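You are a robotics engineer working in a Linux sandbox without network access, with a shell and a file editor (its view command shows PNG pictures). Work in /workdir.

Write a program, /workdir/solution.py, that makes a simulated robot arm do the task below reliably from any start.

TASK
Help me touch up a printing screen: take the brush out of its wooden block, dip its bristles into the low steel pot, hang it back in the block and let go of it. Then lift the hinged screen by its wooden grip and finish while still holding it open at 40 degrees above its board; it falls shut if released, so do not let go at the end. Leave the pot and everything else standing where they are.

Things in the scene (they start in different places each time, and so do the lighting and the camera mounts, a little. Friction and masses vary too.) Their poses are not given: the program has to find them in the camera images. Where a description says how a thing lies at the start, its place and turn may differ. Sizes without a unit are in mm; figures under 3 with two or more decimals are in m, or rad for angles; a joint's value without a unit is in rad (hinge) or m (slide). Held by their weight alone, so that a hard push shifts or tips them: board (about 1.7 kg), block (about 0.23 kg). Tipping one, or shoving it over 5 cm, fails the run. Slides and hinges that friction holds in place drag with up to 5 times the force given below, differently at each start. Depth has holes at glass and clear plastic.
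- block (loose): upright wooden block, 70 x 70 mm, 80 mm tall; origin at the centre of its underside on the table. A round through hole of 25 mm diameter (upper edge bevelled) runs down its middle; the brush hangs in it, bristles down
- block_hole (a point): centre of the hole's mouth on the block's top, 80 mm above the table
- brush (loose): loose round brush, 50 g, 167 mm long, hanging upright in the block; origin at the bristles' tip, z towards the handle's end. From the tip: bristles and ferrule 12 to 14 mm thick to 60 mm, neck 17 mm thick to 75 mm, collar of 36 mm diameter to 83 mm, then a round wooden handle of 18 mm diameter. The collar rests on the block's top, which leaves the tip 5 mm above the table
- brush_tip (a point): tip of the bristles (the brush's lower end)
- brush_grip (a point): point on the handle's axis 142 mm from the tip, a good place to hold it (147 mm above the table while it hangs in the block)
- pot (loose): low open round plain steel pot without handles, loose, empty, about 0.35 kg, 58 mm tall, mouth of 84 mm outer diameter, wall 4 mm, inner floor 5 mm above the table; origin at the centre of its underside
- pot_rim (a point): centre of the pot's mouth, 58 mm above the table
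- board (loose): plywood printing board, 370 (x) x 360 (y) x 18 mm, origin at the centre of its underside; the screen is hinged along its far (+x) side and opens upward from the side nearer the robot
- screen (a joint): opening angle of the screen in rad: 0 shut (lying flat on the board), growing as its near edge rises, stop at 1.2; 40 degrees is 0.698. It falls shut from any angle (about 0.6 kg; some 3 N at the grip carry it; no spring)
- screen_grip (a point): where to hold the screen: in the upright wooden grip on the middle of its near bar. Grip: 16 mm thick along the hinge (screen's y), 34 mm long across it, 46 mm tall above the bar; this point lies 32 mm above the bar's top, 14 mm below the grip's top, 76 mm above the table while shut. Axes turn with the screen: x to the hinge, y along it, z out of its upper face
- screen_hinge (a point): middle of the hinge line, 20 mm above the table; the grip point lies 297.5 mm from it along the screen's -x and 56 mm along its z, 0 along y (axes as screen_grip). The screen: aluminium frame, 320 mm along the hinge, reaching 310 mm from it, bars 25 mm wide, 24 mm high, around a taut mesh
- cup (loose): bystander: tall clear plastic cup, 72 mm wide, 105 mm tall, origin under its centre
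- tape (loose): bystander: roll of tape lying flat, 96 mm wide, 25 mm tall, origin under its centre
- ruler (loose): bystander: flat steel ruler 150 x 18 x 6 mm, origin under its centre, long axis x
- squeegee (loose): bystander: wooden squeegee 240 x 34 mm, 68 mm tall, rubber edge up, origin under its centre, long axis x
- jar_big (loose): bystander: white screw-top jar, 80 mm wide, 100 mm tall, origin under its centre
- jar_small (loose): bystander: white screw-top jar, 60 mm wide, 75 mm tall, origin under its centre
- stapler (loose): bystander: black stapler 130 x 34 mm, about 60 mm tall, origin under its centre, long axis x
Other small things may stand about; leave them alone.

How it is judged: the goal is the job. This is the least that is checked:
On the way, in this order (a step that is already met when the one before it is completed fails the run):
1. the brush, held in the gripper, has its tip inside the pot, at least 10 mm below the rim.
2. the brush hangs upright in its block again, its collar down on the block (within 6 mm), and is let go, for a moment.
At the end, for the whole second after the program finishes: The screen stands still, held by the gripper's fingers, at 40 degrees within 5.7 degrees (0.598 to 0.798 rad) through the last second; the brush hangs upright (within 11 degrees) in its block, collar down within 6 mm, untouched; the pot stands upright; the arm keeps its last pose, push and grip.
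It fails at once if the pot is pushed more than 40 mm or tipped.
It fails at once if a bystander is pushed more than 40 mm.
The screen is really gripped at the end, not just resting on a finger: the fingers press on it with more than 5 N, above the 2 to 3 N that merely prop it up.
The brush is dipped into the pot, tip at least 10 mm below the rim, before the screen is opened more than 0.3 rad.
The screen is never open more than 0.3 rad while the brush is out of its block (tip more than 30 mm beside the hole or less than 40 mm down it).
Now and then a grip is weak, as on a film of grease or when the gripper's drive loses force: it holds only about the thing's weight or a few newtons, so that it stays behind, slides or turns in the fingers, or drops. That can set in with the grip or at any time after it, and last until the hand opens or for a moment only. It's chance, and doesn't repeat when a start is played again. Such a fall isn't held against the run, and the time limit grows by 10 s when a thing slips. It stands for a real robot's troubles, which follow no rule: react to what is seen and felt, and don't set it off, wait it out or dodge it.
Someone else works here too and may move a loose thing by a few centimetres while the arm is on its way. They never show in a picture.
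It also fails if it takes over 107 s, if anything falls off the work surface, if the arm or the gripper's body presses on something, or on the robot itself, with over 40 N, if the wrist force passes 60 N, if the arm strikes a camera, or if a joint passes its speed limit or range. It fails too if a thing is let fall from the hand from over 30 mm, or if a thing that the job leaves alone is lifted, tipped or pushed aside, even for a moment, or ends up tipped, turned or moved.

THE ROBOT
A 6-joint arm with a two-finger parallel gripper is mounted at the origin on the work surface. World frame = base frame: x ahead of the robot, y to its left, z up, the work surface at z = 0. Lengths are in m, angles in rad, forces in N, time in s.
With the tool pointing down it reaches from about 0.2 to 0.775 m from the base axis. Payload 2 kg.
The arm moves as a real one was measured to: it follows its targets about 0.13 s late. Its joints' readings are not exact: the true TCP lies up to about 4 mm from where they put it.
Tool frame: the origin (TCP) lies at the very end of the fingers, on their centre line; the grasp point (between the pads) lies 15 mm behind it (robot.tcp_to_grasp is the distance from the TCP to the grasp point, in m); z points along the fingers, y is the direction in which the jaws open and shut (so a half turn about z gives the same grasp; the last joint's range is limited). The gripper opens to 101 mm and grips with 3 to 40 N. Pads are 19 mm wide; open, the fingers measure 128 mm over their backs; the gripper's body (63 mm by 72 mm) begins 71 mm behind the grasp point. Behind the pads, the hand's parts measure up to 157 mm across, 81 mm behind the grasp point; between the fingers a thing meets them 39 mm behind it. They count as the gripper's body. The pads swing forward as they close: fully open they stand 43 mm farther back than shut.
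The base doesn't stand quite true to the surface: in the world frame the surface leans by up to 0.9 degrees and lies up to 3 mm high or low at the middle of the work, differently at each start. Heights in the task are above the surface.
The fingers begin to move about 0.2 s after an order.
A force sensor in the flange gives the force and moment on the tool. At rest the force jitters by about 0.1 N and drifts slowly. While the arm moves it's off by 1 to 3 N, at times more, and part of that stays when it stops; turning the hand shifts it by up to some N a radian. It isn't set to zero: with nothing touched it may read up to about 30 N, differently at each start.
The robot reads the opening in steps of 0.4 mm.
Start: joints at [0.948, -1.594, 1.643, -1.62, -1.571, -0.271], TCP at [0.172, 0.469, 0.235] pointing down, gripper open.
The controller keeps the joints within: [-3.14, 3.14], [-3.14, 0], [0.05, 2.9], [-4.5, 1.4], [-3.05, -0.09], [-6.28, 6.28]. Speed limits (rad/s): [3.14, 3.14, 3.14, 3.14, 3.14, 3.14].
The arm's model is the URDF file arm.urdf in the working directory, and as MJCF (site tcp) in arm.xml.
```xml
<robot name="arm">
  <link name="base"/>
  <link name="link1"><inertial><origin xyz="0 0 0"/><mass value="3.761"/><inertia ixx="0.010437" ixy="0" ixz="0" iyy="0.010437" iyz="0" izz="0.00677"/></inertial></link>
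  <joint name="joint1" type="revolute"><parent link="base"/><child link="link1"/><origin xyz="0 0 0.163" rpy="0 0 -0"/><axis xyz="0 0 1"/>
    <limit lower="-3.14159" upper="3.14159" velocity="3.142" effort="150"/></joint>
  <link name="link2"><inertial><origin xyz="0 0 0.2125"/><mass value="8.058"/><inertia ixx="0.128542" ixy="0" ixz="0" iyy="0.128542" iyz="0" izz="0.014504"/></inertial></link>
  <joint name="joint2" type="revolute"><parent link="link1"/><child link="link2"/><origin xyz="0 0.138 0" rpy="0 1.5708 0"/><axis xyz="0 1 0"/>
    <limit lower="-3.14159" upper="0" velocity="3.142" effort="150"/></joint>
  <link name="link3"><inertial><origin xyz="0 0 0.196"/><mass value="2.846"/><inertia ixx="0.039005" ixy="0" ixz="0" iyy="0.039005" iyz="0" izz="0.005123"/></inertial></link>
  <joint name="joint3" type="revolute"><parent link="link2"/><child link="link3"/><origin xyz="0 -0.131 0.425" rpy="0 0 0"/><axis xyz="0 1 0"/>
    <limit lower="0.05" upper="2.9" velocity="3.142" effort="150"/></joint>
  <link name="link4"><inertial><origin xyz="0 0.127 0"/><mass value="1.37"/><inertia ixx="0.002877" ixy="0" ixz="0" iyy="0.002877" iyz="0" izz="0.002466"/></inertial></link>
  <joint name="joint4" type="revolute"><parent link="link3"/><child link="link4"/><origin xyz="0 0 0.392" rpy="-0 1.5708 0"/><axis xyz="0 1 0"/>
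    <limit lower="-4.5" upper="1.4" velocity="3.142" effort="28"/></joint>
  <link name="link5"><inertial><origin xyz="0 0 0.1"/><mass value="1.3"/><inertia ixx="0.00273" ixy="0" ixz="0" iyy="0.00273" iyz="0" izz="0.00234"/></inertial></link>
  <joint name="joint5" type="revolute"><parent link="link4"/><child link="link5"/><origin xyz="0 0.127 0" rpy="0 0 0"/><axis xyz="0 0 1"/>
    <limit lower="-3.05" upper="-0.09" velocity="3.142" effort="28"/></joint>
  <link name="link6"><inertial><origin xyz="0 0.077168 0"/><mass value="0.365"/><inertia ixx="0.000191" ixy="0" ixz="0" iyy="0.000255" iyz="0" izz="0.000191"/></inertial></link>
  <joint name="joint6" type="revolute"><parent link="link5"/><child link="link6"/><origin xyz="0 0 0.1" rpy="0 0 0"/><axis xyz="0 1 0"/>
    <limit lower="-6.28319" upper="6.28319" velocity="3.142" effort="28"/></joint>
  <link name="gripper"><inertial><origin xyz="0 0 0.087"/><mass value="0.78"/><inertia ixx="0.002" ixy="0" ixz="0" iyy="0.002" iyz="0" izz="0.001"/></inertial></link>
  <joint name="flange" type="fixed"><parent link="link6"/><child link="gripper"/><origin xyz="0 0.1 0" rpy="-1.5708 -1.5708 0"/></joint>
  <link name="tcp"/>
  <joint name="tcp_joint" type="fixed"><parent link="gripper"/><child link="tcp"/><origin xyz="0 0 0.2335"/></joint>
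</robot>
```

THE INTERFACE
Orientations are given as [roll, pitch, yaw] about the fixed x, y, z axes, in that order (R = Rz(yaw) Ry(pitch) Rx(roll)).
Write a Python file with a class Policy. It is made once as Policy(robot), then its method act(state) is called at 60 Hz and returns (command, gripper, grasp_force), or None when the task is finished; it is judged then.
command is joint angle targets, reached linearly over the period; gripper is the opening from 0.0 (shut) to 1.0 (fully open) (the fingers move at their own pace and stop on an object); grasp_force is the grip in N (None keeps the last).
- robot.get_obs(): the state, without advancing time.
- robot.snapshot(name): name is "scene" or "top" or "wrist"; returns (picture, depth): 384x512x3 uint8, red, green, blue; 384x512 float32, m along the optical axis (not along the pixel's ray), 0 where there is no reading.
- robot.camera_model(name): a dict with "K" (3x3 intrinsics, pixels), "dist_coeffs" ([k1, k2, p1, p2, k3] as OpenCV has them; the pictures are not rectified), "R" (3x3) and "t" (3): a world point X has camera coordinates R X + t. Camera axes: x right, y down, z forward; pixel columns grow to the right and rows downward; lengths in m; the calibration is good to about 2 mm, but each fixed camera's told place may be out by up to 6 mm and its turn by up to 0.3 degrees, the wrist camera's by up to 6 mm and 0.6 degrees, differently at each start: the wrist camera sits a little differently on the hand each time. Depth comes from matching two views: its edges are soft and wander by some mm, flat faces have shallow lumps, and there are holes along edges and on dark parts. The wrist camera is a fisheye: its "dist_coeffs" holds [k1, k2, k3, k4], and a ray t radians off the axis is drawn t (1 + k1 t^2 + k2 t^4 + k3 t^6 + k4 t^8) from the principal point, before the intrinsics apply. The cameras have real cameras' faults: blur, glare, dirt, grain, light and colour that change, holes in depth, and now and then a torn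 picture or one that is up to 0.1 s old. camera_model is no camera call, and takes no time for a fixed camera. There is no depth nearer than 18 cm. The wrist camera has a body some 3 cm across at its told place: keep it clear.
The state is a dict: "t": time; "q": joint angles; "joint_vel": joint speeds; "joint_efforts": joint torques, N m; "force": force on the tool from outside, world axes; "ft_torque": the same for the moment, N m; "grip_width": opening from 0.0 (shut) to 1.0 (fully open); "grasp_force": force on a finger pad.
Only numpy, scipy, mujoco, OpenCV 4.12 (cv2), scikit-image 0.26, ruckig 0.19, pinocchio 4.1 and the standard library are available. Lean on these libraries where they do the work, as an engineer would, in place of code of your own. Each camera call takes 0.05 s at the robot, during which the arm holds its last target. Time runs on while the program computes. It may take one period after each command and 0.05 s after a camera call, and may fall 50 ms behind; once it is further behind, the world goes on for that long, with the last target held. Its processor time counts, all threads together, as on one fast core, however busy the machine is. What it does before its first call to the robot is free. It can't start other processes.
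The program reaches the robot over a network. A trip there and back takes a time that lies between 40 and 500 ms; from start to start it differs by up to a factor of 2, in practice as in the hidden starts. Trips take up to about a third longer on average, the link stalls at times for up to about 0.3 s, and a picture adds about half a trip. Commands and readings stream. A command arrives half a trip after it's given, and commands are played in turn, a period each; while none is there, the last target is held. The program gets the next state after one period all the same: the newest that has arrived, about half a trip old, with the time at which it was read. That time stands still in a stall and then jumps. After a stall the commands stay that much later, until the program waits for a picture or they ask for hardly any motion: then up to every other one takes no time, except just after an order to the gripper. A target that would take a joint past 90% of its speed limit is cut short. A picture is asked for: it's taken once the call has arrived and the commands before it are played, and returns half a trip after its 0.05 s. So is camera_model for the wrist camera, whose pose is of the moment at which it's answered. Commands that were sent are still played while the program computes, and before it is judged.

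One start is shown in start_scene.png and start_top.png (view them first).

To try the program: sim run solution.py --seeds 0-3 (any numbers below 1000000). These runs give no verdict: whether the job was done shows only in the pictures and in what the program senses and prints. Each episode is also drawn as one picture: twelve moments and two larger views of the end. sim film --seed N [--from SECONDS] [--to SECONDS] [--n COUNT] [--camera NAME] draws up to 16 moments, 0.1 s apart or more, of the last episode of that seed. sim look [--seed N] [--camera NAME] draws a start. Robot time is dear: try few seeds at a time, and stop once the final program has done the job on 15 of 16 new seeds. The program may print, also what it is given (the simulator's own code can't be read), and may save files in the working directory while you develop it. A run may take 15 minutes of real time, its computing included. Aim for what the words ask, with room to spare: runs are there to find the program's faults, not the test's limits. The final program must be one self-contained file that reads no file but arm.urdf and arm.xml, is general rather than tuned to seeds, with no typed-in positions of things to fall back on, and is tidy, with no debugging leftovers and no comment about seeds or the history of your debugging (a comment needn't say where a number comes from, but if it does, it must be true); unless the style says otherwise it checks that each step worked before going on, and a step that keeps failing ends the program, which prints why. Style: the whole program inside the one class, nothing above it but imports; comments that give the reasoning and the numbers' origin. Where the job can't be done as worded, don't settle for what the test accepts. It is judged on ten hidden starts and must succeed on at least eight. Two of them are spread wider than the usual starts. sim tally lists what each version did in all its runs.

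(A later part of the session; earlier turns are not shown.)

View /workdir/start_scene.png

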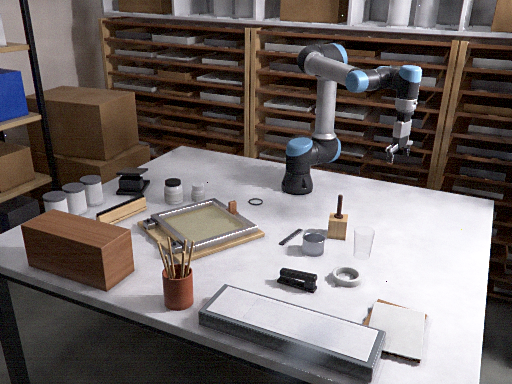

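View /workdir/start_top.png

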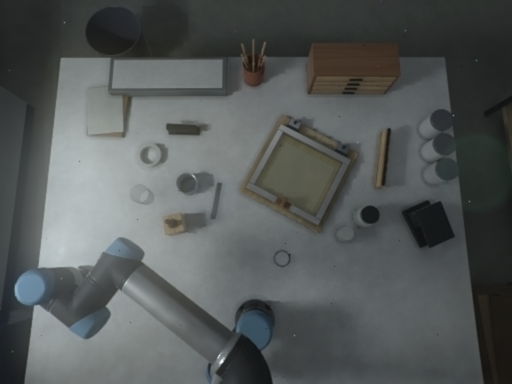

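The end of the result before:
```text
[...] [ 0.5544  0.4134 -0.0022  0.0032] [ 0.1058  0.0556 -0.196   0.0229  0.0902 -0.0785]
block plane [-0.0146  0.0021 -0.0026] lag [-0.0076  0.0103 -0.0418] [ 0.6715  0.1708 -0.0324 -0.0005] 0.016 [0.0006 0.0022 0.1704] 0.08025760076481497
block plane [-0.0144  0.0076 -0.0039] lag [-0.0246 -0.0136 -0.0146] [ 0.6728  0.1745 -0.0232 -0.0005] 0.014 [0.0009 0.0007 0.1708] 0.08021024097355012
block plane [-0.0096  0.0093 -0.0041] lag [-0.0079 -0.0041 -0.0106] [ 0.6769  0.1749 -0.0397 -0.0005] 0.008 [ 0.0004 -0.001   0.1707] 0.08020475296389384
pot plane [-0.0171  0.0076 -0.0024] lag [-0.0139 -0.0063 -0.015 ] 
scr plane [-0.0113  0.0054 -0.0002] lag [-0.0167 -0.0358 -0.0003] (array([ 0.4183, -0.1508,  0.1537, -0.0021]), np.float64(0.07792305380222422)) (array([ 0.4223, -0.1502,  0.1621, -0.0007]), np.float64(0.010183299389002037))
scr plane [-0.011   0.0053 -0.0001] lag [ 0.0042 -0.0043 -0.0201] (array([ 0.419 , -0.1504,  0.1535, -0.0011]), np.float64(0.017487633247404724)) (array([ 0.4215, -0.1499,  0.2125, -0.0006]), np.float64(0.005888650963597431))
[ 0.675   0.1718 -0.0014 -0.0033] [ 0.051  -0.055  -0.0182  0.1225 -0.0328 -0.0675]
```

```bash
cd /workdir; cat > solution.py <<'E'
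from collections import deque
from types import SimpleNamespace

import cv2
import mujoco
import numpy as np
import ruckig
from scipy.interpolate import CubicSpline
from scipy.optimize import least_squares
from scipy.spatial.transform import Rotation
from scipy.special import expit


class Policy:
    """Dips the brush, hangs it back, then lifts the screen and holds it at 40 degrees.

    The job is a generator that yields once per control period. Things are found by their shape in
    depth, since the colour pictures can be nearly black: roughly by the top camera, then finely by
    the wrist camera just before every contact, as someone may have moved them. All poses are in the
    table's frame (the base frame levelled onto the surface), in m, rad, N and s.
    """

    class Trouble(Exception):
        """A step's check failed; the message says how."""

    # Sizes from the task's description.
    BLOCK_TOP, BLOCK_HALF = 0.080, 0.035
    BRUSH_LENGTH, BRUSH_GRIP, TIP_HUNG = 0.167, 0.142, 0.005
    BRUSH_PARTS = np.array([[0.000, 0.060, 0.0065],  # cylinders: from, to (from the tip), radius
                            [0.060, 0.075, 0.0085],
                            [0.075, 0.083, 0.018],
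                            [0.083, 0.167, 0.009]])
    POT_RIM, POT_RADIUS = 0.058, 0.040  # the radius is that of the wall's middle
    FRAME_TOP, FRAME_HALF, BAR = 0.044, np.array([0.155, 0.160]), 0.025
    FRAME_CENTRE = np.array([0.1425, 0.0])  # from the grip: 297.5 - 310 / 2 mm
    GRIP_TOP, GRIP_HALF = 0.090, np.array([0.017, 0.008])
    HINGE_HEIGHT, HINGE_TO_GRIP = 0.020, np.array([-0.2975, 0.0, 0.056])
    OPEN_ANGLE = np.radians(40)
    STROKE = 0.101
    PERIOD = 1 / 60

    UP = np.array([0.0, 0.0, 1.0])
    HOVER = 0.205  # fingertips about 30 mm above the hanging brush, the tallest thing in reach
    CARRY = 0.130  # the brush's tip 25 mm above the cup
    JAWS_READY = 0.056  # leaves about 20 mm on each side of the handle or the grip
    BRUSH_FORCE = 20.0  # ample for 0.5 N of weight, yet a jammed brush slides below the wrist's limit
    SCREEN_FORCE = 25.0  # five times the 5 N asked for
    TOUCH = 7.0  # about twice the force sensor's error in motion
    TRIES = 5
    CELL, SPAN = 0.004, 0.96  # maps of the table: a top camera's pixel per cell, out past the reach

    def __init__(self, robot):
        self.robot = robot
        self.model = mujoco.MjModel.from_xml_path("arm.xml")
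        self.data = mujoco.MjData(self.model)
        self.pads = np.array([0.0, 0.0, -robot.tcp_to_grasp])
        self.table_turn, self.table_origin = np.eye(3), np.zeros(3)
        self.cameras = {}
        self.state = self.q = None
        self.forces = deque(maxlen=4)
        self.jaws, self.grip_force = self.STROKE, self.BRUSH_FORCE
        self.holding = None  # name of what should be between the fingers
        self.block = self.pot = None  # x, y
        self.screen = None  # x, y of the shut screen's grip, and its yaw
        self.held = None  # the brush's tip and axis in the tool frame
        self.dipped = False
        self.steps = self.job()

    def act(self, state):
        self.state = state
        self.forces.append(state["force"])
        if self.q is None:
            self.q = np.array(state["q"])
        try:
            next(self.steps)
        except StopIteration:
            return None
        except self.Trouble as trouble:
            print(f"Giving up: {trouble}.")
            return None
        return self.q, self.jaws / self.STROKE, self.grip_force

    # ------------------------------------------------------------------ the job

    def job(self):
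        yield from self.persist("finding the things", self.survey)
        yield from self.persist("calibrating the wrist camera", self.calibrate)
        yield from self.persist("dipping the brush", self.use_brush)
        yield from self.persist("opening the screen", self.open_screen)

    def persist(self, name, step):
        """Runs a step until it passes its checks. Each step copes with what a failed try left."""
        for _ in range(self.TRIES):
            try:
                return (yield from step())
            except self.Trouble as trouble:
                print(f"{self.state['t']:.1f} s, {name}: {trouble}.")
                yield from self.settle()
        raise self.Trouble(f"{name} failed {self.TRIES} times")

    def require(self, condition, complaint):
        if not condition:
            raise self.Trouble(complaint)

    def survey(self):
        """Finds the table and the three places from above, before the arm hides any of them."""
        yield
        view = self.look("top")
        self.screen = self.find_screen(view, np.radians(np.arange(-80, 81, 4)))
        self.block = self.find_block(view)
        self.pot = self.find_pot(view)

    def calibrate(self):
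        """Corrects the wrist camera's told place, whose 6 mm error would use up the hole's play.

        An error d in the tool frame makes a still thing appear at its true place - R d, so views of
        the block with the hand turned and tilted give d by linear least squares.
        """
        self.jaws = self.JAWS_READY
        bearing = self.bearing(self.block)
        rows, seen = [], []
        for yaw, tilt in ((1.1, 0.0), (0.0, 0.6), (-1.1, 0.0), (0.0, 0.0)):
            turn = self.hand_turn(bearing + yaw, tilt)
            yield from self.move(np.r_[self.block, self.HOVER + 0.01], turn)
            view = self.look("wrist")
            self.measure_block(view)
            rows.append(np.c_[np.eye(3), -view.turn])
            seen.append(np.r_[self.block, self.table_origin[2]])
        rows, seen = np.vstack(rows), np.hstack(seen)
        solution = np.linalg.lstsq(rows, seen, rcond=None)[0]
        self.require(np.abs(rows @ solution - seen).max() < 0.002, "the block moved between the views")
        self.cameras["wrist"].place += solution[3:]

    def use_brush(self):
        """Carries on from wherever the brush is until it has been dipped and hangs in its block."""
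        if self.holding and self.grip_lost():
            self.holding = None
        if not self.holding:
            yield from self.let_go()
            view = yield from self.look_at_block()
            if not self.brush_hangs(view):
                yield from self.take_fallen_brush()
            elif self.dipped:
                return
            else:
                yield from self.take_hanging_brush(view)
        yield from self.raise_brush()
        if not self.dipped:
            yield from self.dip_brush()
        yield from self.hang_brush()
        view = yield from self.look_at_block()
        self.require(self.brush_hangs(view), "the brush does not hang in its block")

    def look_at_block(self):
        """Hovers over the block, following it if it was moved, and returns the last view."""
        for _ in range(self.TRIES):
            yield from self.travel(np.r_[self.block, self.HOVER], self.hand_turn(self.bearing(self.block)))
            view = self.look("wrist")
            if self.measure_block(view) < 0.01:
                return view
        raise self.Trouble("the block does not stay in one place")

    def take_hanging_brush(self, view):
        # The handle stands up to 4 mm off the block's centre: a 17 mm neck in a 25 mm hole.
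        tip = np.r_[self.handle_end(view)[:2], self.TIP_HUNG]
        turn = self.pose()[1]
        place = tip + self.BRUSH_GRIP * self.UP - turn @ self.pads
        yield from self.approach(place, turn)
        if self.measure_block(self.look("wrist")) > 0.004:
            raise self.Trouble("the block was moved under the hand")
        yield from self.grasp("brush", 2 * self.BRUSH_PARTS[-1, 2], self.BRUSH_FORCE)
        self.held = turn.T @ (tip - place), turn.T @ self.UP

    def take_fallen_brush(self):
        yield
        raise self.Trouble("fallen")

    def raise_brush(self):
        """Lifts the brush straight up to carrying height and sees how it sits in the fingers."""
        place, turn = self.pose()
        rise = self.CARRY - (place + turn @ self.held[0])[2]
        yield from self.move(place + max(rise, 0.0) * self.UP, turn, speed=0.15)
        self.measure_held_brush(self.look("wrist"))

    def brush_pose(self, spot, height, yaw):
        """The hand's pose that holds the brush upright with its tip at a height above a spot."""
        tip, axis = self.held
        turn = self.hand_turn(yaw, np.arctan2(axis[0], -axis[2]))
        return np.r_[spot, height] - turn @ tip, turn

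    def dip_brush(self):
        yaw = self.bearing(self.pot)
        depth = self.POT_RIM - 0.030  # three times the depth asked for, and 23 mm off the floor
        yield from self.move(*self.brush_pose(self.pot, self.CARRY, yaw))
        yield from self.aim_brush(lambda: self.pot, self.measure_pot, self.POT_RIM + 0.035, yaw, 0.008)
        yield from self.approach(*self.brush_pose(self.pot, depth, yaw))
        moved = self.measure_pot(self.look("wrist"))
        place, turn = self.pose()
        yield from self.raise_brush()
        tip = place + turn @ self.held[0]
        self.dipped = np.linalg.norm(tip[:2] - self.pot) < 0.03 and tip[2] < self.POT_RIM - 0.018
        self.require(self.dipped, "the bristles missed the pot")

    def aim_brush(self, spot, measure, height, yaw, tolerance):
        """Hovers the tip over a thing until one picture shows both of them where they should be."""
        for _ in range(self.TRIES):
            yield from self.approach(*self.brush_pose(spot(), height, yaw))
            view = self.look("wrist")
            measure(view)
            self.measure_held_brush(view)
            miss = view.place + view.turn @ self.held[0] - np.r_[spot(), height]
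            if np.linalg.norm(miss[:2]) < tolerance:
                return
        raise self.Trouble("the brush cannot be lined up")

    def hang_brush(self):
        yaw = self.bearing(self.block)
        yield from self.move(*self.brush_pose(self.block, self.CARRY, yaw))
        yield from self.aim_brush(lambda: self.block, self.measure_block, self.BLOCK_TOP + 0.025, yaw, 0.004)
        yield from self.approach(*self.brush_pose(self.block, self.BLOCK_TOP - 0.01, yaw), speed=0.03)
        yield from self.approach(*self.brush_pose(self.block, self.TIP_HUNG + 0.002, yaw), speed=0.05)
        yield from self.let_go()

    def screen_pose(self, angle, tilt):
        """The hand's pose on the grip at an opening angle; the hand turns with the screen."""
        shut = Rotation.from_euler("z", self.screen[2]).as_matrix()
        swing = Rotation.from_rotvec(angle * shut[:, 1]).as_matrix()
        hinge = np.r_[self.screen[:2], self.HINGE_HEIGHT] - self.HINGE_TO_GRIP[0] * shut[:, 0]
        turn = swing @ self.hand_turn(self.screen[2], tilt)
        return hinge + swing @ shut @ self.HINGE_TO_GRIP - turn @ self.pads, turn

    def screen_arc(self, start, end, tilt):
        return [self.screen_pose(angle, tilt) for angle in np.linspace(start, end, 15)[1:]]

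    def open_screen(self):
        yield from self.let_go()
        # Leaning back by half the swing keeps the wrist within reach when the screen is up.
        tilt = self.OPEN_ANGLE / 2
        standoff = 0.055 * self.UP  # the fingertips about 25 mm above the grip
        place, turn = self.screen_pose(0.0, tilt)
        yield from self.travel(np.r_[place[:2], self.HOVER], turn)
        self.measure_screen(self.look("wrist"))
        for _ in range(self.TRIES):
            place, turn = self.screen_pose(0.0, tilt)
            yield from self.approach(place + standoff, turn, speed=0.15)
            if self.measure_screen(self.look("wrist")) < 0.005:
                break
        yield from self.approach(*self.screen_pose(0.0, tilt))
        frame = self.fit_frame(self.look("wrist"), self.screen)
        self.require(np.linalg.norm(frame[:2] - self.screen[:2]) < 0.005, "the board was moved under the hand")
        yield from self.grasp("screen", 2 * self.GRIP_HALF[1], self.SCREEN_FORCE)
        yield from self.follow(self.screen_arc(0.0, self.OPEN_ANGLE, tilt), speed=0.08)
        angles = []
        for _ in range(2):
            yield from self.wait(0.6)
            angles.append(self.screen_angle(self.look("wrist")))
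        print(angles, self.state["grasp_force"])

    # ------------------------------------------------------------------ the gripper

    def width(self):
        return self.state["grip_width"] * self.STROKE

    def grip_lost(self):
        return self.width() < 0.008  # half of the thinnest thing held

    def grasp(self, name, thickness, force):
        """Closes the fingers until they stall, and checks the width and the force they stall at."""
        self.jaws, self.grip_force = 0.0, force
        yield from self.wait(2.5, until=lambda: self.grip_lost() or (
            self.state["grasp_force"] > 0.7 * force and self.width() < thickness + 0.003))
        yield from self.wait(0.2)
        self.require(abs(self.width() - thickness) < 0.004, f"the fingers did not close on the {name}")
        self.require(self.state["grasp_force"] > 0.5 * force, f"the grip on the {name} is weak")
        self.holding = name

    def let_go(self):
        self.holding, self.jaws = None, self.JAWS_READY
        opened = yield from self.wait(2.5, until=lambda: self.width() > self.jaws - 0.005)
        self.require(opened, "the fingers did not open")

    # ------------------------------------------------------------------ the arm

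    @staticmethod
    def bearing(vector):
        return np.arctan2(vector[1], vector[0])

    @staticmethod
    def hand_turn(yaw, tilt=0.0):
        """Fingers down and the camera's side facing yaw; tilt swings the fingertips that way."""
        return Rotation.from_euler("xyz", [np.pi, -tilt, yaw]).as_matrix()

    def pose(self, q=None):
        """The TCP's place and turn at joint angles q, by default the commanded ones."""
        self.data.qpos[:] = self.q if q is None else q
        mujoco.mj_kinematics(self.model, self.data)
        tcp = self.data.site("tcp")
        return self.table_turn.T @ (tcp.xpos - self.table_origin), self.table_turn.T @ tcp.xmat.reshape(3, 3)

    def solve(self, place, turn, q):
        """Newton's inverse kinematics from nearby joint angles; None if out of reach or range."""
        jacobian = np.zeros((6, 6))
        low, high = self.model.jnt_range.T
        for _ in range(20):
            now, now_turn = self.pose(q)
            twist = Rotation.from_matrix(turn @ now_turn.T).as_rotvec()
            error = np.r_[self.table_turn @ (place - now), self.table_turn @ twist]
            if np.abs(error).max() < 1e-5:
                return q if np.all((q > low + 0.1) & (q < high - 0.1)) else None
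            mujoco.mj_comPos(self.model, self.data)
            mujoco.mj_jacSite(self.model, self.data, jacobian[:3], jacobian[3:], self.model.site("tcp").id)
            step = np.linalg.lstsq(jacobian, error, rcond=1e-4)[0]
            q = q + step * min(1.0, 0.3 / np.abs(step).max())
        return None

    def joint_path(self, poses):
        """Joint angles from the present ones through the poses; None if one cannot be reached."""
        path = [self.q]
        for place, turn in poses:
            path.append(self.solve(place, turn, path[-1]))
            if path[-1] is None:
                return None
        return np.array(path)

    @staticmethod
    def line(start, end, count=12):
        """Evenly spaced poses on the straight way between two, without the first."""
        twist = Rotation.from_matrix(end[1] @ start[1].T).as_rotvec()
        return [(start[0] + s * (end[0] - start[0]), Rotation.from_rotvec(s * twist).as_matrix() @ start[1])
                for s in np.linspace(0, 1, count + 1)[1:]]

    def follow(self, poses, speed, stop=None):
        """Runs through evenly spaced poses, jerk-limited; returns whether stop() cut that short."""
        path = self.joint_path(poses)
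        self.require(path is not None, "the arm cannot reach there")
        spline = CubicSpline(np.linspace(0, 1, len(path)), path)
        length = np.linalg.norm(poses[1][0] - poses[0][0]) * len(poses)
        sweep = np.abs(np.diff(path, axis=0)).max() * len(poses)
        if sweep < 1e-4:
            return False
        # The progress runs from 0 to 1. Joints keep to half their speed limit, and the hand to
        # 0.8 m/s^2, which adds under a tenth to the weight that the grip has to hold.
        plan, profile = ruckig.InputParameter(1), ruckig.Trajectory(1)
        plan.current_position, plan.target_position = [0.0], [1.0]
        plan.max_velocity = [1 / max(length / speed, sweep / 1.6)]
        plan.max_acceleration = [1 / max(length / 0.8, sweep / 4.0)]
        plan.max_jerk = [plan.max_acceleration[0] / 0.12]
        ruckig.Ruckig(1).calculate(plan, profile)
        for tick in range(1, int(profile.duration / self.PERIOD) + 2):
            if stop and stop():
                return True
            self.q = spline(profile.at_time(min(tick * self.PERIOD, profile.duration))[0][0])
            yield from self.tick()
        return False

    def move(self, place, turn, speed=0.35):
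        yield from self.follow(self.line(self.pose(), (place, turn)), speed)
        yield from self.settle()

    def travel(self, place, turn):
        """Moves the empty hand, first straight up if it is down among the things."""
        start, start_turn = self.pose()
        if start[2] < self.HOVER - 0.01:
            yield from self.follow(self.line(self.pose(), (np.r_[start[:2], self.HOVER], start_turn)), 0.15)
        yield from self.move(place, turn)

    def approach(self, place, turn, speed=0.07):
        """A slow move on which nothing should be touched; backs out again if something is."""
        start, tare = self.pose(), np.mean(self.forces, axis=0)

        def touched():
            return np.linalg.norm(np.mean(self.forces, axis=0) - tare) > self.TOUCH

        if ((yield from self.follow(self.line(start, (place, turn)), speed, touched))
                or (yield from self.settle(touched))):
            yield from self.move(*start, speed=0.1)
            raise self.Trouble("something is in the way")

    def tick(self):
        yield
        if self.holding and self.grip_lost():
            name, self.holding = self.holding, None
            raise self.Trouble(f"the {name} slipped out of the fingers")

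    def wait(self, seconds, until=None):
        """Holds still; returns whether until() came true before the time was up."""
        for _ in range(round(seconds / self.PERIOD)):
            if until and until():
                return True
            yield from self.tick()
        return False

    def settle(self, until=None):
        """Outlasts the arm's 0.13 s lag and the 0.1 s that a picture may be old."""
        return (yield from self.wait(0.3, until))

    # ------------------------------------------------------------------ the cameras

    def camera(self, name):
        """A camera's pixel rays and its pose: on the hand for the wrist's, else in the base frame."""
        if name not in self.cameras:
            told = {key: np.array(value, float) for key, value in self.robot.camera_model(name).items()}
            undistort = cv2.fisheye.undistortPoints if name == "wrist" else cv2.undistortPoints
            pixels = np.dstack(np.meshgrid(np.arange(512.0), np.arange(384.0))).reshape(-1, 1, 2)
            rays = undistort(pixels, told["K"], told["dist_coeffs"]).reshape(-1, 2)
            place, turn = -told["R"].T @ told["t"], told["R"].T
            if name == "wrist":
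                hand, hand_turn = self.pose(self.robot.get_obs()["q"])
                place = hand_turn.T @ (self.table_turn.T @ (place - self.table_origin) - hand)
                turn = hand_turn.T @ self.table_turn.T @ turn
            self.cameras[name] = SimpleNamespace(
                place=place, rays=np.c_[rays, np.ones(len(rays))] @ turn.T,
                usable=np.linalg.norm(rays, axis=1) < 2.5)  # the fisheye's rim, past 68 degrees, is too coarse
        return self.cameras[name]

    def look(self, name):
        """Takes a depth picture and returns its points, levelled on the table that they show.

        Levelling takes out the camera's error in tilt. The top camera's view sets the table's lean,
        and each view sets its height, so that the arm's own error in height at that place cancels.
        """
        depth = self.robot.snapshot(name)[1].ravel()
        camera = self.camera(name)
        if name == "wrist":
            place, turn = self.pose(self.robot.get_obs()["q"])
        else:
            place, turn = -self.table_turn.T @ self.table_origin, self.table_turn.T
        eye = place + turn @ camera.place
        valid = camera.usable & (depth > 0)
        offsets = (camera.rays[valid] * depth[valid, None]) @ turn.T

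        sample = offsets[::7] + eye[2] * self.UP
        radius = 0.4 if name == "wrist" else 0.7
        sample = sample[(np.abs(sample[:, 2]) < 0.03) & (np.linalg.norm(sample[:, :2], axis=1) < radius)]
        self.require(len(sample) > 500, f"the {name} camera does not show the table")
        design = np.c_[sample[:, :2], np.ones(len(sample))]
        plane = np.array([0.0, 0.0, np.median(sample[:, 2])])
        for band in (0.012, 0.008, 0.005, 0.004, 0.003):  # narrows until the 6 mm ruler is left out
            flat = np.abs(design @ plane - sample[:, 2]) < band
            plane = np.linalg.lstsq(design[flat], sample[flat, 2], rcond=None)[0]
        level = Rotation.from_rotvec([-plane[1], plane[0], 0.0]).as_matrix()
        shift = plane[2] * self.UP
        if name == "wrist":
            self.table_origin = self.table_origin + self.table_turn @ shift
        else:
            self.table_turn = self.table_turn @ level.T
            self.table_origin = camera.place - self.table_turn @ (eye - shift)
        points = offsets @ level.T + eye - shift
        return SimpleNamespace(points=points[points[:, 2] > -0.02], eye=eye - shift, place=place - shift, turn=turn)

    # ------------------------------------------------------------------ finding things roughly

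    def footprint(self, view, low, high):
        """A map of the table that is 1 where the view has points between two heights."""
        points = view.points[(view.points[:, 2] > low) & (view.points[:, 2] < high), :2]
        cells = np.rint((points[np.abs(points).max(axis=1) < self.SPAN] + self.SPAN) / self.CELL).astype(int)
        grid = np.zeros((round(2 * self.SPAN / self.CELL) + 1,) * 2, np.float32)
        grid[cells[:, 0], cells[:, 1]] = 1
        return cv2.morphologyEx(grid, cv2.MORPH_CLOSE, np.ones((3, 3)))

    def cell_places(self, span):
        """The x, y of the cells of a map that reaches span from its centre."""
        count = round(span / self.CELL)
        return np.dstack(np.mgrid[-count:count + 1, -count:count + 1]) * self.CELL

    @staticmethod
    def coverage(grid, shape):
        """For each cell, the share of a shape centred there that the footprint fills."""
        return cv2.filter2D(grid, -1, np.float32(shape / shape.sum()))

    def ring(self, grid, inner, outer):
        radius = np.linalg.norm(self.cell_places(outer), axis=2)
        return self.coverage(grid, (radius >= inner) & (radius <= outer))

    def best_cell(self, score, near):
        """The best score and its place: within 10 cm of near, or without that in the arm's reach."""
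        centre, radius = (np.zeros(2), 0.82) if near is None else (near[:2], 0.10)
        row, column = np.rint((centre + self.SPAN) / self.CELL).astype(int).tolist()
        mask = cv2.circle(np.zeros(score.shape, np.uint8), (column, row), round(radius / self.CELL), 1, -1)
        _, best, _, cell = cv2.minMaxLoc(score, mask)
        return best, np.array(cell[::-1]) * self.CELL - self.SPAN

    @staticmethod
    def local(xy, pose):
        """Places on the table as seen from a pose (x, y, yaw)."""
        cos, sin = np.cos(pose[2]), np.sin(pose[2])
        return (xy - pose[:2]) @ np.array([[cos, -sin], [sin, cos]])

    def outside(self, xy, pose, half, centre=0.0):
        """How far places lie outside a rectangle; negative inside."""
        return (np.abs(self.local(xy, pose) - centre) - half).max(axis=-1)

    def find_block(self, view, near=None):
        """A free-standing patch at the block's height; at first the handle tells it from a jar."""
        top = self.footprint(view, self.BLOCK_TOP - 0.012, self.BLOCK_TOP + 0.012)
        score = self.ring(top, 0.0, 0.040) - self.ring(top, 0.052, 0.064)  # its corners reach 50 mm
        needed = 0.35
        if near is None:
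            tall = self.footprint(view, 0.112, 0.185)  # above the cup and the jars
            score += 4 * np.minimum(self.ring(tall, 0.0, 0.016), 0.15) - 3 * self.ring(tall, 0.028, 0.05)
            needed = 0.85
        best, spot = self.best_cell(score, near)
        self.require(best > needed, "the block is not to be seen")
        return spot

    def find_pot(self, view, near=None):
        """A hollow ring that is higher than the tape, lower than the jars and off the board."""
        wall = self.footprint(view, 0.032, self.POT_RIM + 0.008)
        score = self.ring(wall, 0.035, 0.045) - self.ring(wall, 0.0, 0.027) - self.ring(wall, 0.052, 0.060)
        if near is None:
            score -= 2 * self.ring(self.footprint(view, 0.07, 0.25), 0.0, 0.045)
            score[self.outside(self.cell_places(self.SPAN), self.screen, self.FRAME_HALF, self.FRAME_CENTRE) < 0.04] = 0
        best, spot = self.best_cell(score, near)
        self.require(best > 0.25, "the pot is not to be seen")
        return spot

    def find_screen(self, view, yaws, near=None):
        """The frame's outline with the grip standing on its near bar, tried at each yaw."""
        bars = self.footprint(view, self.FRAME_TOP - 0.011, self.FRAME_TOP + 0.011)
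        grip = self.ring(self.footprint(view, self.GRIP_TOP - 0.02, self.GRIP_TOP + 0.01), 0.0, 0.012)
        cells = self.cell_places(0.34)  # from the grip to the frame's far corners
        found = []
        for yaw in yaws:
            edge = self.outside(cells, np.array([0.0, 0.0, yaw]), self.FRAME_HALF, self.FRAME_CENTRE)
            score = self.coverage(bars, (edge < 0) & (edge > -self.BAR)) + 0.3 * grip
            found.append((*self.best_cell(score, near), yaw))
        best, spot, yaw = max(found, key=lambda candidate: candidate[0])
        self.require(best > 0.7, "the shut screen is not to be seen")
        return np.r_[spot, yaw]

    # ------------------------------------------------------------------ measuring things finely

    def fit_face(self, view, height, half, guesses, centre=0.0, within=0.08):
        """Fits a level rectangle's x, y, yaw; also returns the share of rays that disagree.

        Each ray near the outline either ends on the face or passes below it. Rays that end higher
        up or have no depth say nothing, so neither the brush nor holes in the depth pull the fit.
        """
        points = view.points[view.points[:, 2] < height + 0.005] - view.eye
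        crossings = view.eye[:2] + points[:, :2] * ((height - view.eye[2]) / points[:, 2:])
        near = np.linalg.norm(crossings - guesses[0][:2], axis=1) < within
        crossings, on_face = crossings[near], points[near, 2] + view.eye[2] > height - 0.005
        near = np.abs(self.outside(crossings, guesses[0], half, centre)) < 0.018
        crossings, on_face = crossings[near], on_face[near]
        if on_face.sum() < 30:
            return guesses[0], 1.0

        def misfit(unknowns):  # the fourth is how much the blur has grown the outline
            return expit((unknowns[3] - self.outside(crossings, unknowns, half, centre)) / 0.0012) - on_face

        fits = [least_squares(misfit, np.r_[guess, 0.0], x_scale=[0.001, 0.001, 0.02, 0.001], max_nfev=30, ftol=1e-4)
                for guess in guesses]
        best = min(fits, key=lambda fit: fit.cost)
        return best.x[:3], np.mean(np.abs(best.fun) > 0.5) if abs(best.x[3]) < 0.003 else 1.0

    def measure_block(self, view):
        """Updates the block's place and returns how far that moved it."""
        spot = self.find_block(view, self.block)
        guesses = [np.r_[spot, yaw] for yaw in np.radians([0, 30, 60])]
        pose, misfit = self.fit_face(view, self.BLOCK_TOP, self.BLOCK_HALF, guesses)
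        self.require(misfit < 0.12, "the block's top is not seen clearly")
        before, self.block = self.block, pose[:2]
        return np.linalg.norm(self.block - before)

    def measure_pot(self, view):
        """Updates the pot's place by a circle through its wall and returns how far that moved it."""
        spot = self.find_pot(view, self.pot)
        wall = view.points[(view.points[:, 2] > 0.03) & (view.points[:, 2] < self.POT_RIM + 0.004), :2]
        wall = wall[np.abs(np.linalg.norm(wall - spot, axis=1) - self.POT_RADIUS) < 0.01]
        fit = least_squares(lambda centre: np.linalg.norm(wall - centre, axis=1) - self.POT_RADIUS,
                            spot, loss="soft_l1", f_scale=0.002)
        before, self.pot = self.pot, fit.x
        return np.linalg.norm(self.pot - before)

    def fit_frame(self, view, guess):
        # Keeping within 0.27 m of the grip leaves out the hinges, which are as high as the frame.
        pose, misfit = self.fit_face(view, self.FRAME_TOP, self.FRAME_HALF, [guess], self.FRAME_CENTRE, 0.27)
        self.require(misfit < 0.12, "the screen's frame is not where it was expected")
        return pose

    def measure_screen(self, view):
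        """Updates the screen's yaw from its frame and its place from its grip; returns the shift."""
        rough = self.find_screen(view, self.screen[2] + np.radians(np.arange(-16, 17, 4)), self.screen)
        frame = self.fit_frame(view, rough)
        grip, misfit = self.fit_face(view, self.GRIP_TOP, self.GRIP_HALF, [frame])
        self.require(misfit < 0.12 and np.linalg.norm(grip[:2] - frame[:2]) < 0.005, "the grip is not seen clearly")
        before, self.screen = self.screen, np.r_[grip[:2], frame[2]]
        return np.linalg.norm(self.screen[:2] - before[:2])

    def screen_angle(self, view):
        """The opening angle, from the upper faces of the two side bars."""
        along, across = self.local(view.points[:, :2], self.screen).T
        out, up = -self.HINGE_TO_GRIP[0] - along, view.points[:, 2] - self.HINGE_HEIGHT
        reach = np.hypot(out, up)
        bars = ((np.abs(np.abs(across) - self.FRAME_HALF[1] + self.BAR / 2) < 0.007)
                & (reach > 0.15) & (reach < 0.3) & (out > 0) & (up > 0.015))
        if bars.sum() < 50:
            return np.nan
        return np.median(np.arctan2(up, out)[bars] - np.arcsin((self.FRAME_TOP - self.HINGE_HEIGHT) / reach[bars]))

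    def handle_end(self, view):
        """The centre of the end face of a handle that stands over the block, or None."""
        points = view.points[np.linalg.norm(view.points[:, :2] - self.block, axis=1) < 0.022]
        points = points[(points[:, 2] > 0.15) & (points[:, 2] < view.place[2] - 0.012)]
        if len(points) < 25:
            return None
        face = points[points[:, 2] > np.percentile(points[:, 2], 85) - 0.005]
        centre, _ = cv2.minEnclosingCircle(np.float32(1000 * (face[:, :2] - self.block)))
        return np.r_[self.block + np.array(centre) / 1000, np.median(face[:, 2])]

    def brush_hangs(self, view):
        """With the collar down on the block, the handle ends 172 mm up and right above the hole."""
        end = self.handle_end(view)
        return (end is not None and abs(end[2] - self.TIP_HUNG - self.BRUSH_LENGTH) < 0.005
                and np.linalg.norm(end[:2] - self.block) < 0.012)

    def brush_distance(self, points, tip, axis):
        """Signed distances from points to the brush's surface."""
        along = (points - tip) @ axis
        radial = np.linalg.norm(points - tip - along[:, None] * axis, axis=1)
        start, end, radius = self.BRUSH_PARTS.T
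        past, beside = np.maximum(start - along[:, None], along[:, None] - end), radial[:, None] - radius
        inside = np.minimum(np.maximum(past, beside), 0)
        return (np.hypot(np.maximum(past, 0), np.maximum(beside, 0)) + inside).min(axis=1)

    def measure_held_brush(self, view):
        pass
E
cat > wrap.txt <<'E'


import pickle, time, sys, os
np.set_printoptions(precision=4, suppress=True, linewidth=170, legacy='1.25')
_Base = Policy
class _Rob:
    def __init__(s, r): s.r=r; s.tcp_to_grasp=r.tcp_to_grasp; s.get_obs=r.get_obs; s.camera_model=r.camera_model
    def snapshot(s, n): s.last=s.r.snapshot(n); return s.last
class Policy(_Base):
    def __init__(s, r):
        super().__init__(_Rob(r)); s.L=[]; s.T=[]; s.inj=0
    def act(s, st):
        out=None
        try: out=super().act(st)
        finally:
            s.T.append(np.r_[st['t'],st['force'],st['grip_width']*101,st['grasp_force'],st['q'],s.q])
            if out is None or (st['t']>104 and not hasattr(s,'sv')):
                s.sv=1; f='data/r_%d.pkl'%(time.time_ns()//1000%10**10); print('LOG',f); pickle.dump((s.L,np.array(s.T)),open(f,'wb'))
        return s.inject(out) if out else out
    def inject(s,out): return out
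    def look(s, n):
        v=super().look(n)
        s.L.append(dict(t=s.state['t'],who=sys._getframe(1).f_code.co_name,v={k:(np.float32(x)) for k,x in vars(v).items()},im=s.robot.last[0],dep=s.robot.last[1],held=s.held,holding=s.holding,block=s.block,pot=s.pot,screen=s.screen,q=s.q,tt=s.table_turn,to=s.table_origin,cam=s.cameras[n].place.copy()))
        return v
def _tr(n,extra=lambda s:''):
    def f(s,*a,**k):
        r=getattr(_Base,n)(s,*a,**k); print('  %.1f'%s.state['t'],n,np.round(r,4) if isinstance(r,float) else r,extra(s)); return r
    setattr(Policy,n,f)
for _n in VERB: _tr(_n, (lambda s:s.held) if 'held' in _n else (lambda s:''))
E
cat > go.sh <<'E'
#!/bin/bash
# usage: go.sh seeds "traced methods" [extra file]
{ cat solution.py; echo "VERB='$2'.split()"; cat wrap.txt $3; } > dev.py
sim run dev.py --seeds $1 > out.txt
awk '/^seed [0-9]+:/{s=$2+0} /LOG/{system("mv "$2" data/run"s".pkl")}' out.txt
grep -v LOG out.txt | sed 's/(forces smoothed.*limit)//'
E
chmod +x go.sh; ./go.sh 0-3 "measure_block measure_pot measure_screen handle_end"
```

```text
seed 0: ran (43.37 s, 1.37 s of it while the program computed)
  peaks : {'wrist_N': 6.19, 'joint_speed': 0.5}
  printed:
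      2.7 measure_block 0.0032 
      5.0 measure_block 0.0067 
      7.1 measure_block 0.0026 
      9.0 measure_block 0.0042 
      10.1 measure_block 0.0036 
      10.1 handle_end [0.5548 0.4032 0.1714] 
      10.1 handle_end [0.5548 0.4032 0.1714] 
      12.2 measure_block 0.0001 
      17.7 measure_pot 0.0065 
      19.6 measure_pot 0.0004 
      23.8 measure_block 0.0001 
      29.5 measure_block 0.0002 
      29.5 handle_end [0.5548 0.4031 0.1715] 
      32.2 measure_screen 0.002 
      33.9 measure_screen 0.0008 
    [0.6943240856313988, 0.6944998652684405] 22.415136694908142
seed 1: ran (44.18 s, 1.27 s of it while the program computed)
  peaks : {'wrist_N': 6.61, 'joint_speed': 0.5}
  printed:
      3.2 measure_block 0.0109 
      5.4 measure_block 0.0056 
      7.4 measure_block 0.0062 
      9.3 measure_block 0.004 
      10.3 measure_block 0.0038 
      10.3 handle_end [0.6882 0.167  0.1719] 
      10.3 handle_end [0.6882 0.167  0.1719] 
      12.3 measure_block 0.0005 
      18.1 measure_pot 0.012 
      19.2 measure_pot 0.0004 
      20.9 measure_pot 0.0014 
      25.4 measure_block 0.0007 
      31.0 measure_block 0.0003 
      31.0 handle_end [0.6904 0.1668 0.172 ] 
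      33.4 measure_screen 0.0113 
      35.0 measure_screen 0.0001 
    [0.6969359026738303, 0.697081500254174] 22.445777356624603
seed 2: ran (44.37 s, 1.77 s of it while the program computed)
  peaks : {'wrist_N': 6.24, 'joint_speed': 0.5}; upsets: ['board was moved 19 mm at 33.8 s']
  printed:
      3.2 measure_block 0.0057 
      5.4 measure_block 0.005 
      7.4 measure_block 0.0041 
      9.3 measure_block 0.0041 
      10.3 measure_block 0.0035 
      10.3 handle_end [0.5989 0.3634 0.1709] 
      10.3 handle_end [0.5989 0.3634 0.1709] 
      12.2 measure_block 0.0005 
      18.0 measure_pot 0.0056 
      19.7 measure_pot 0.0007 
      24.1 measure_block 0.0003 
      29.7 measure_block 0.0003 
      29.7 handle_end [0.5996 0.3623 0.1711] 
      32.3 measure_screen 0.0018 
      34.0 measure_screen 0.018 
      35.2 measure_screen 0.0007 
    [0.6920233428260635, 0.6918766675361937] 22.15889811515808
seed 3: ran (44.91 s, 1.6 s of it while the program computed)
  peaks : {'wrist_N': 5.33, 'joint_speed': 0.49}; upsets: ['board was moved 25 mm at 32.8 s']
  printed:
      3.1 measure_block 0.0067 
      5.5 measure_block 0.0031 
      7.6 measure_block 0.0023 
      9.6 measure_block 0.0009 
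      10.8 measure_block 0.0011 
      10.8 handle_end [0.5361 0.3405 0.1722] 
      10.8 handle_end [0.5361 0.3405 0.1722] 
      12.9 measure_block 0.0004 
      18.6 measure_pot 0.0026 
      20.5 measure_pot 0.0009 
      24.8 measure_block 0.0002 
      30.5 measure_block 0.0003 
      30.5 handle_end [0.5381 0.3392 0.1723] 
      33.5 measure_screen 0.023 
      35.3 measure_screen 0.0008 
    [0.6983269597423448, 0.6980799661021697] 22.029640674591064
seed 0 drawn, picture: /workdir/pics/film_15_0.png
seed 1 drawn, picture: /workdir/pics/film_15_1.png
seed 2 drawn, picture: /workdir/pics/film_15_2.png
seed 3 drawn, picture: /workdir/pics/film_15_3.png
4 run
```

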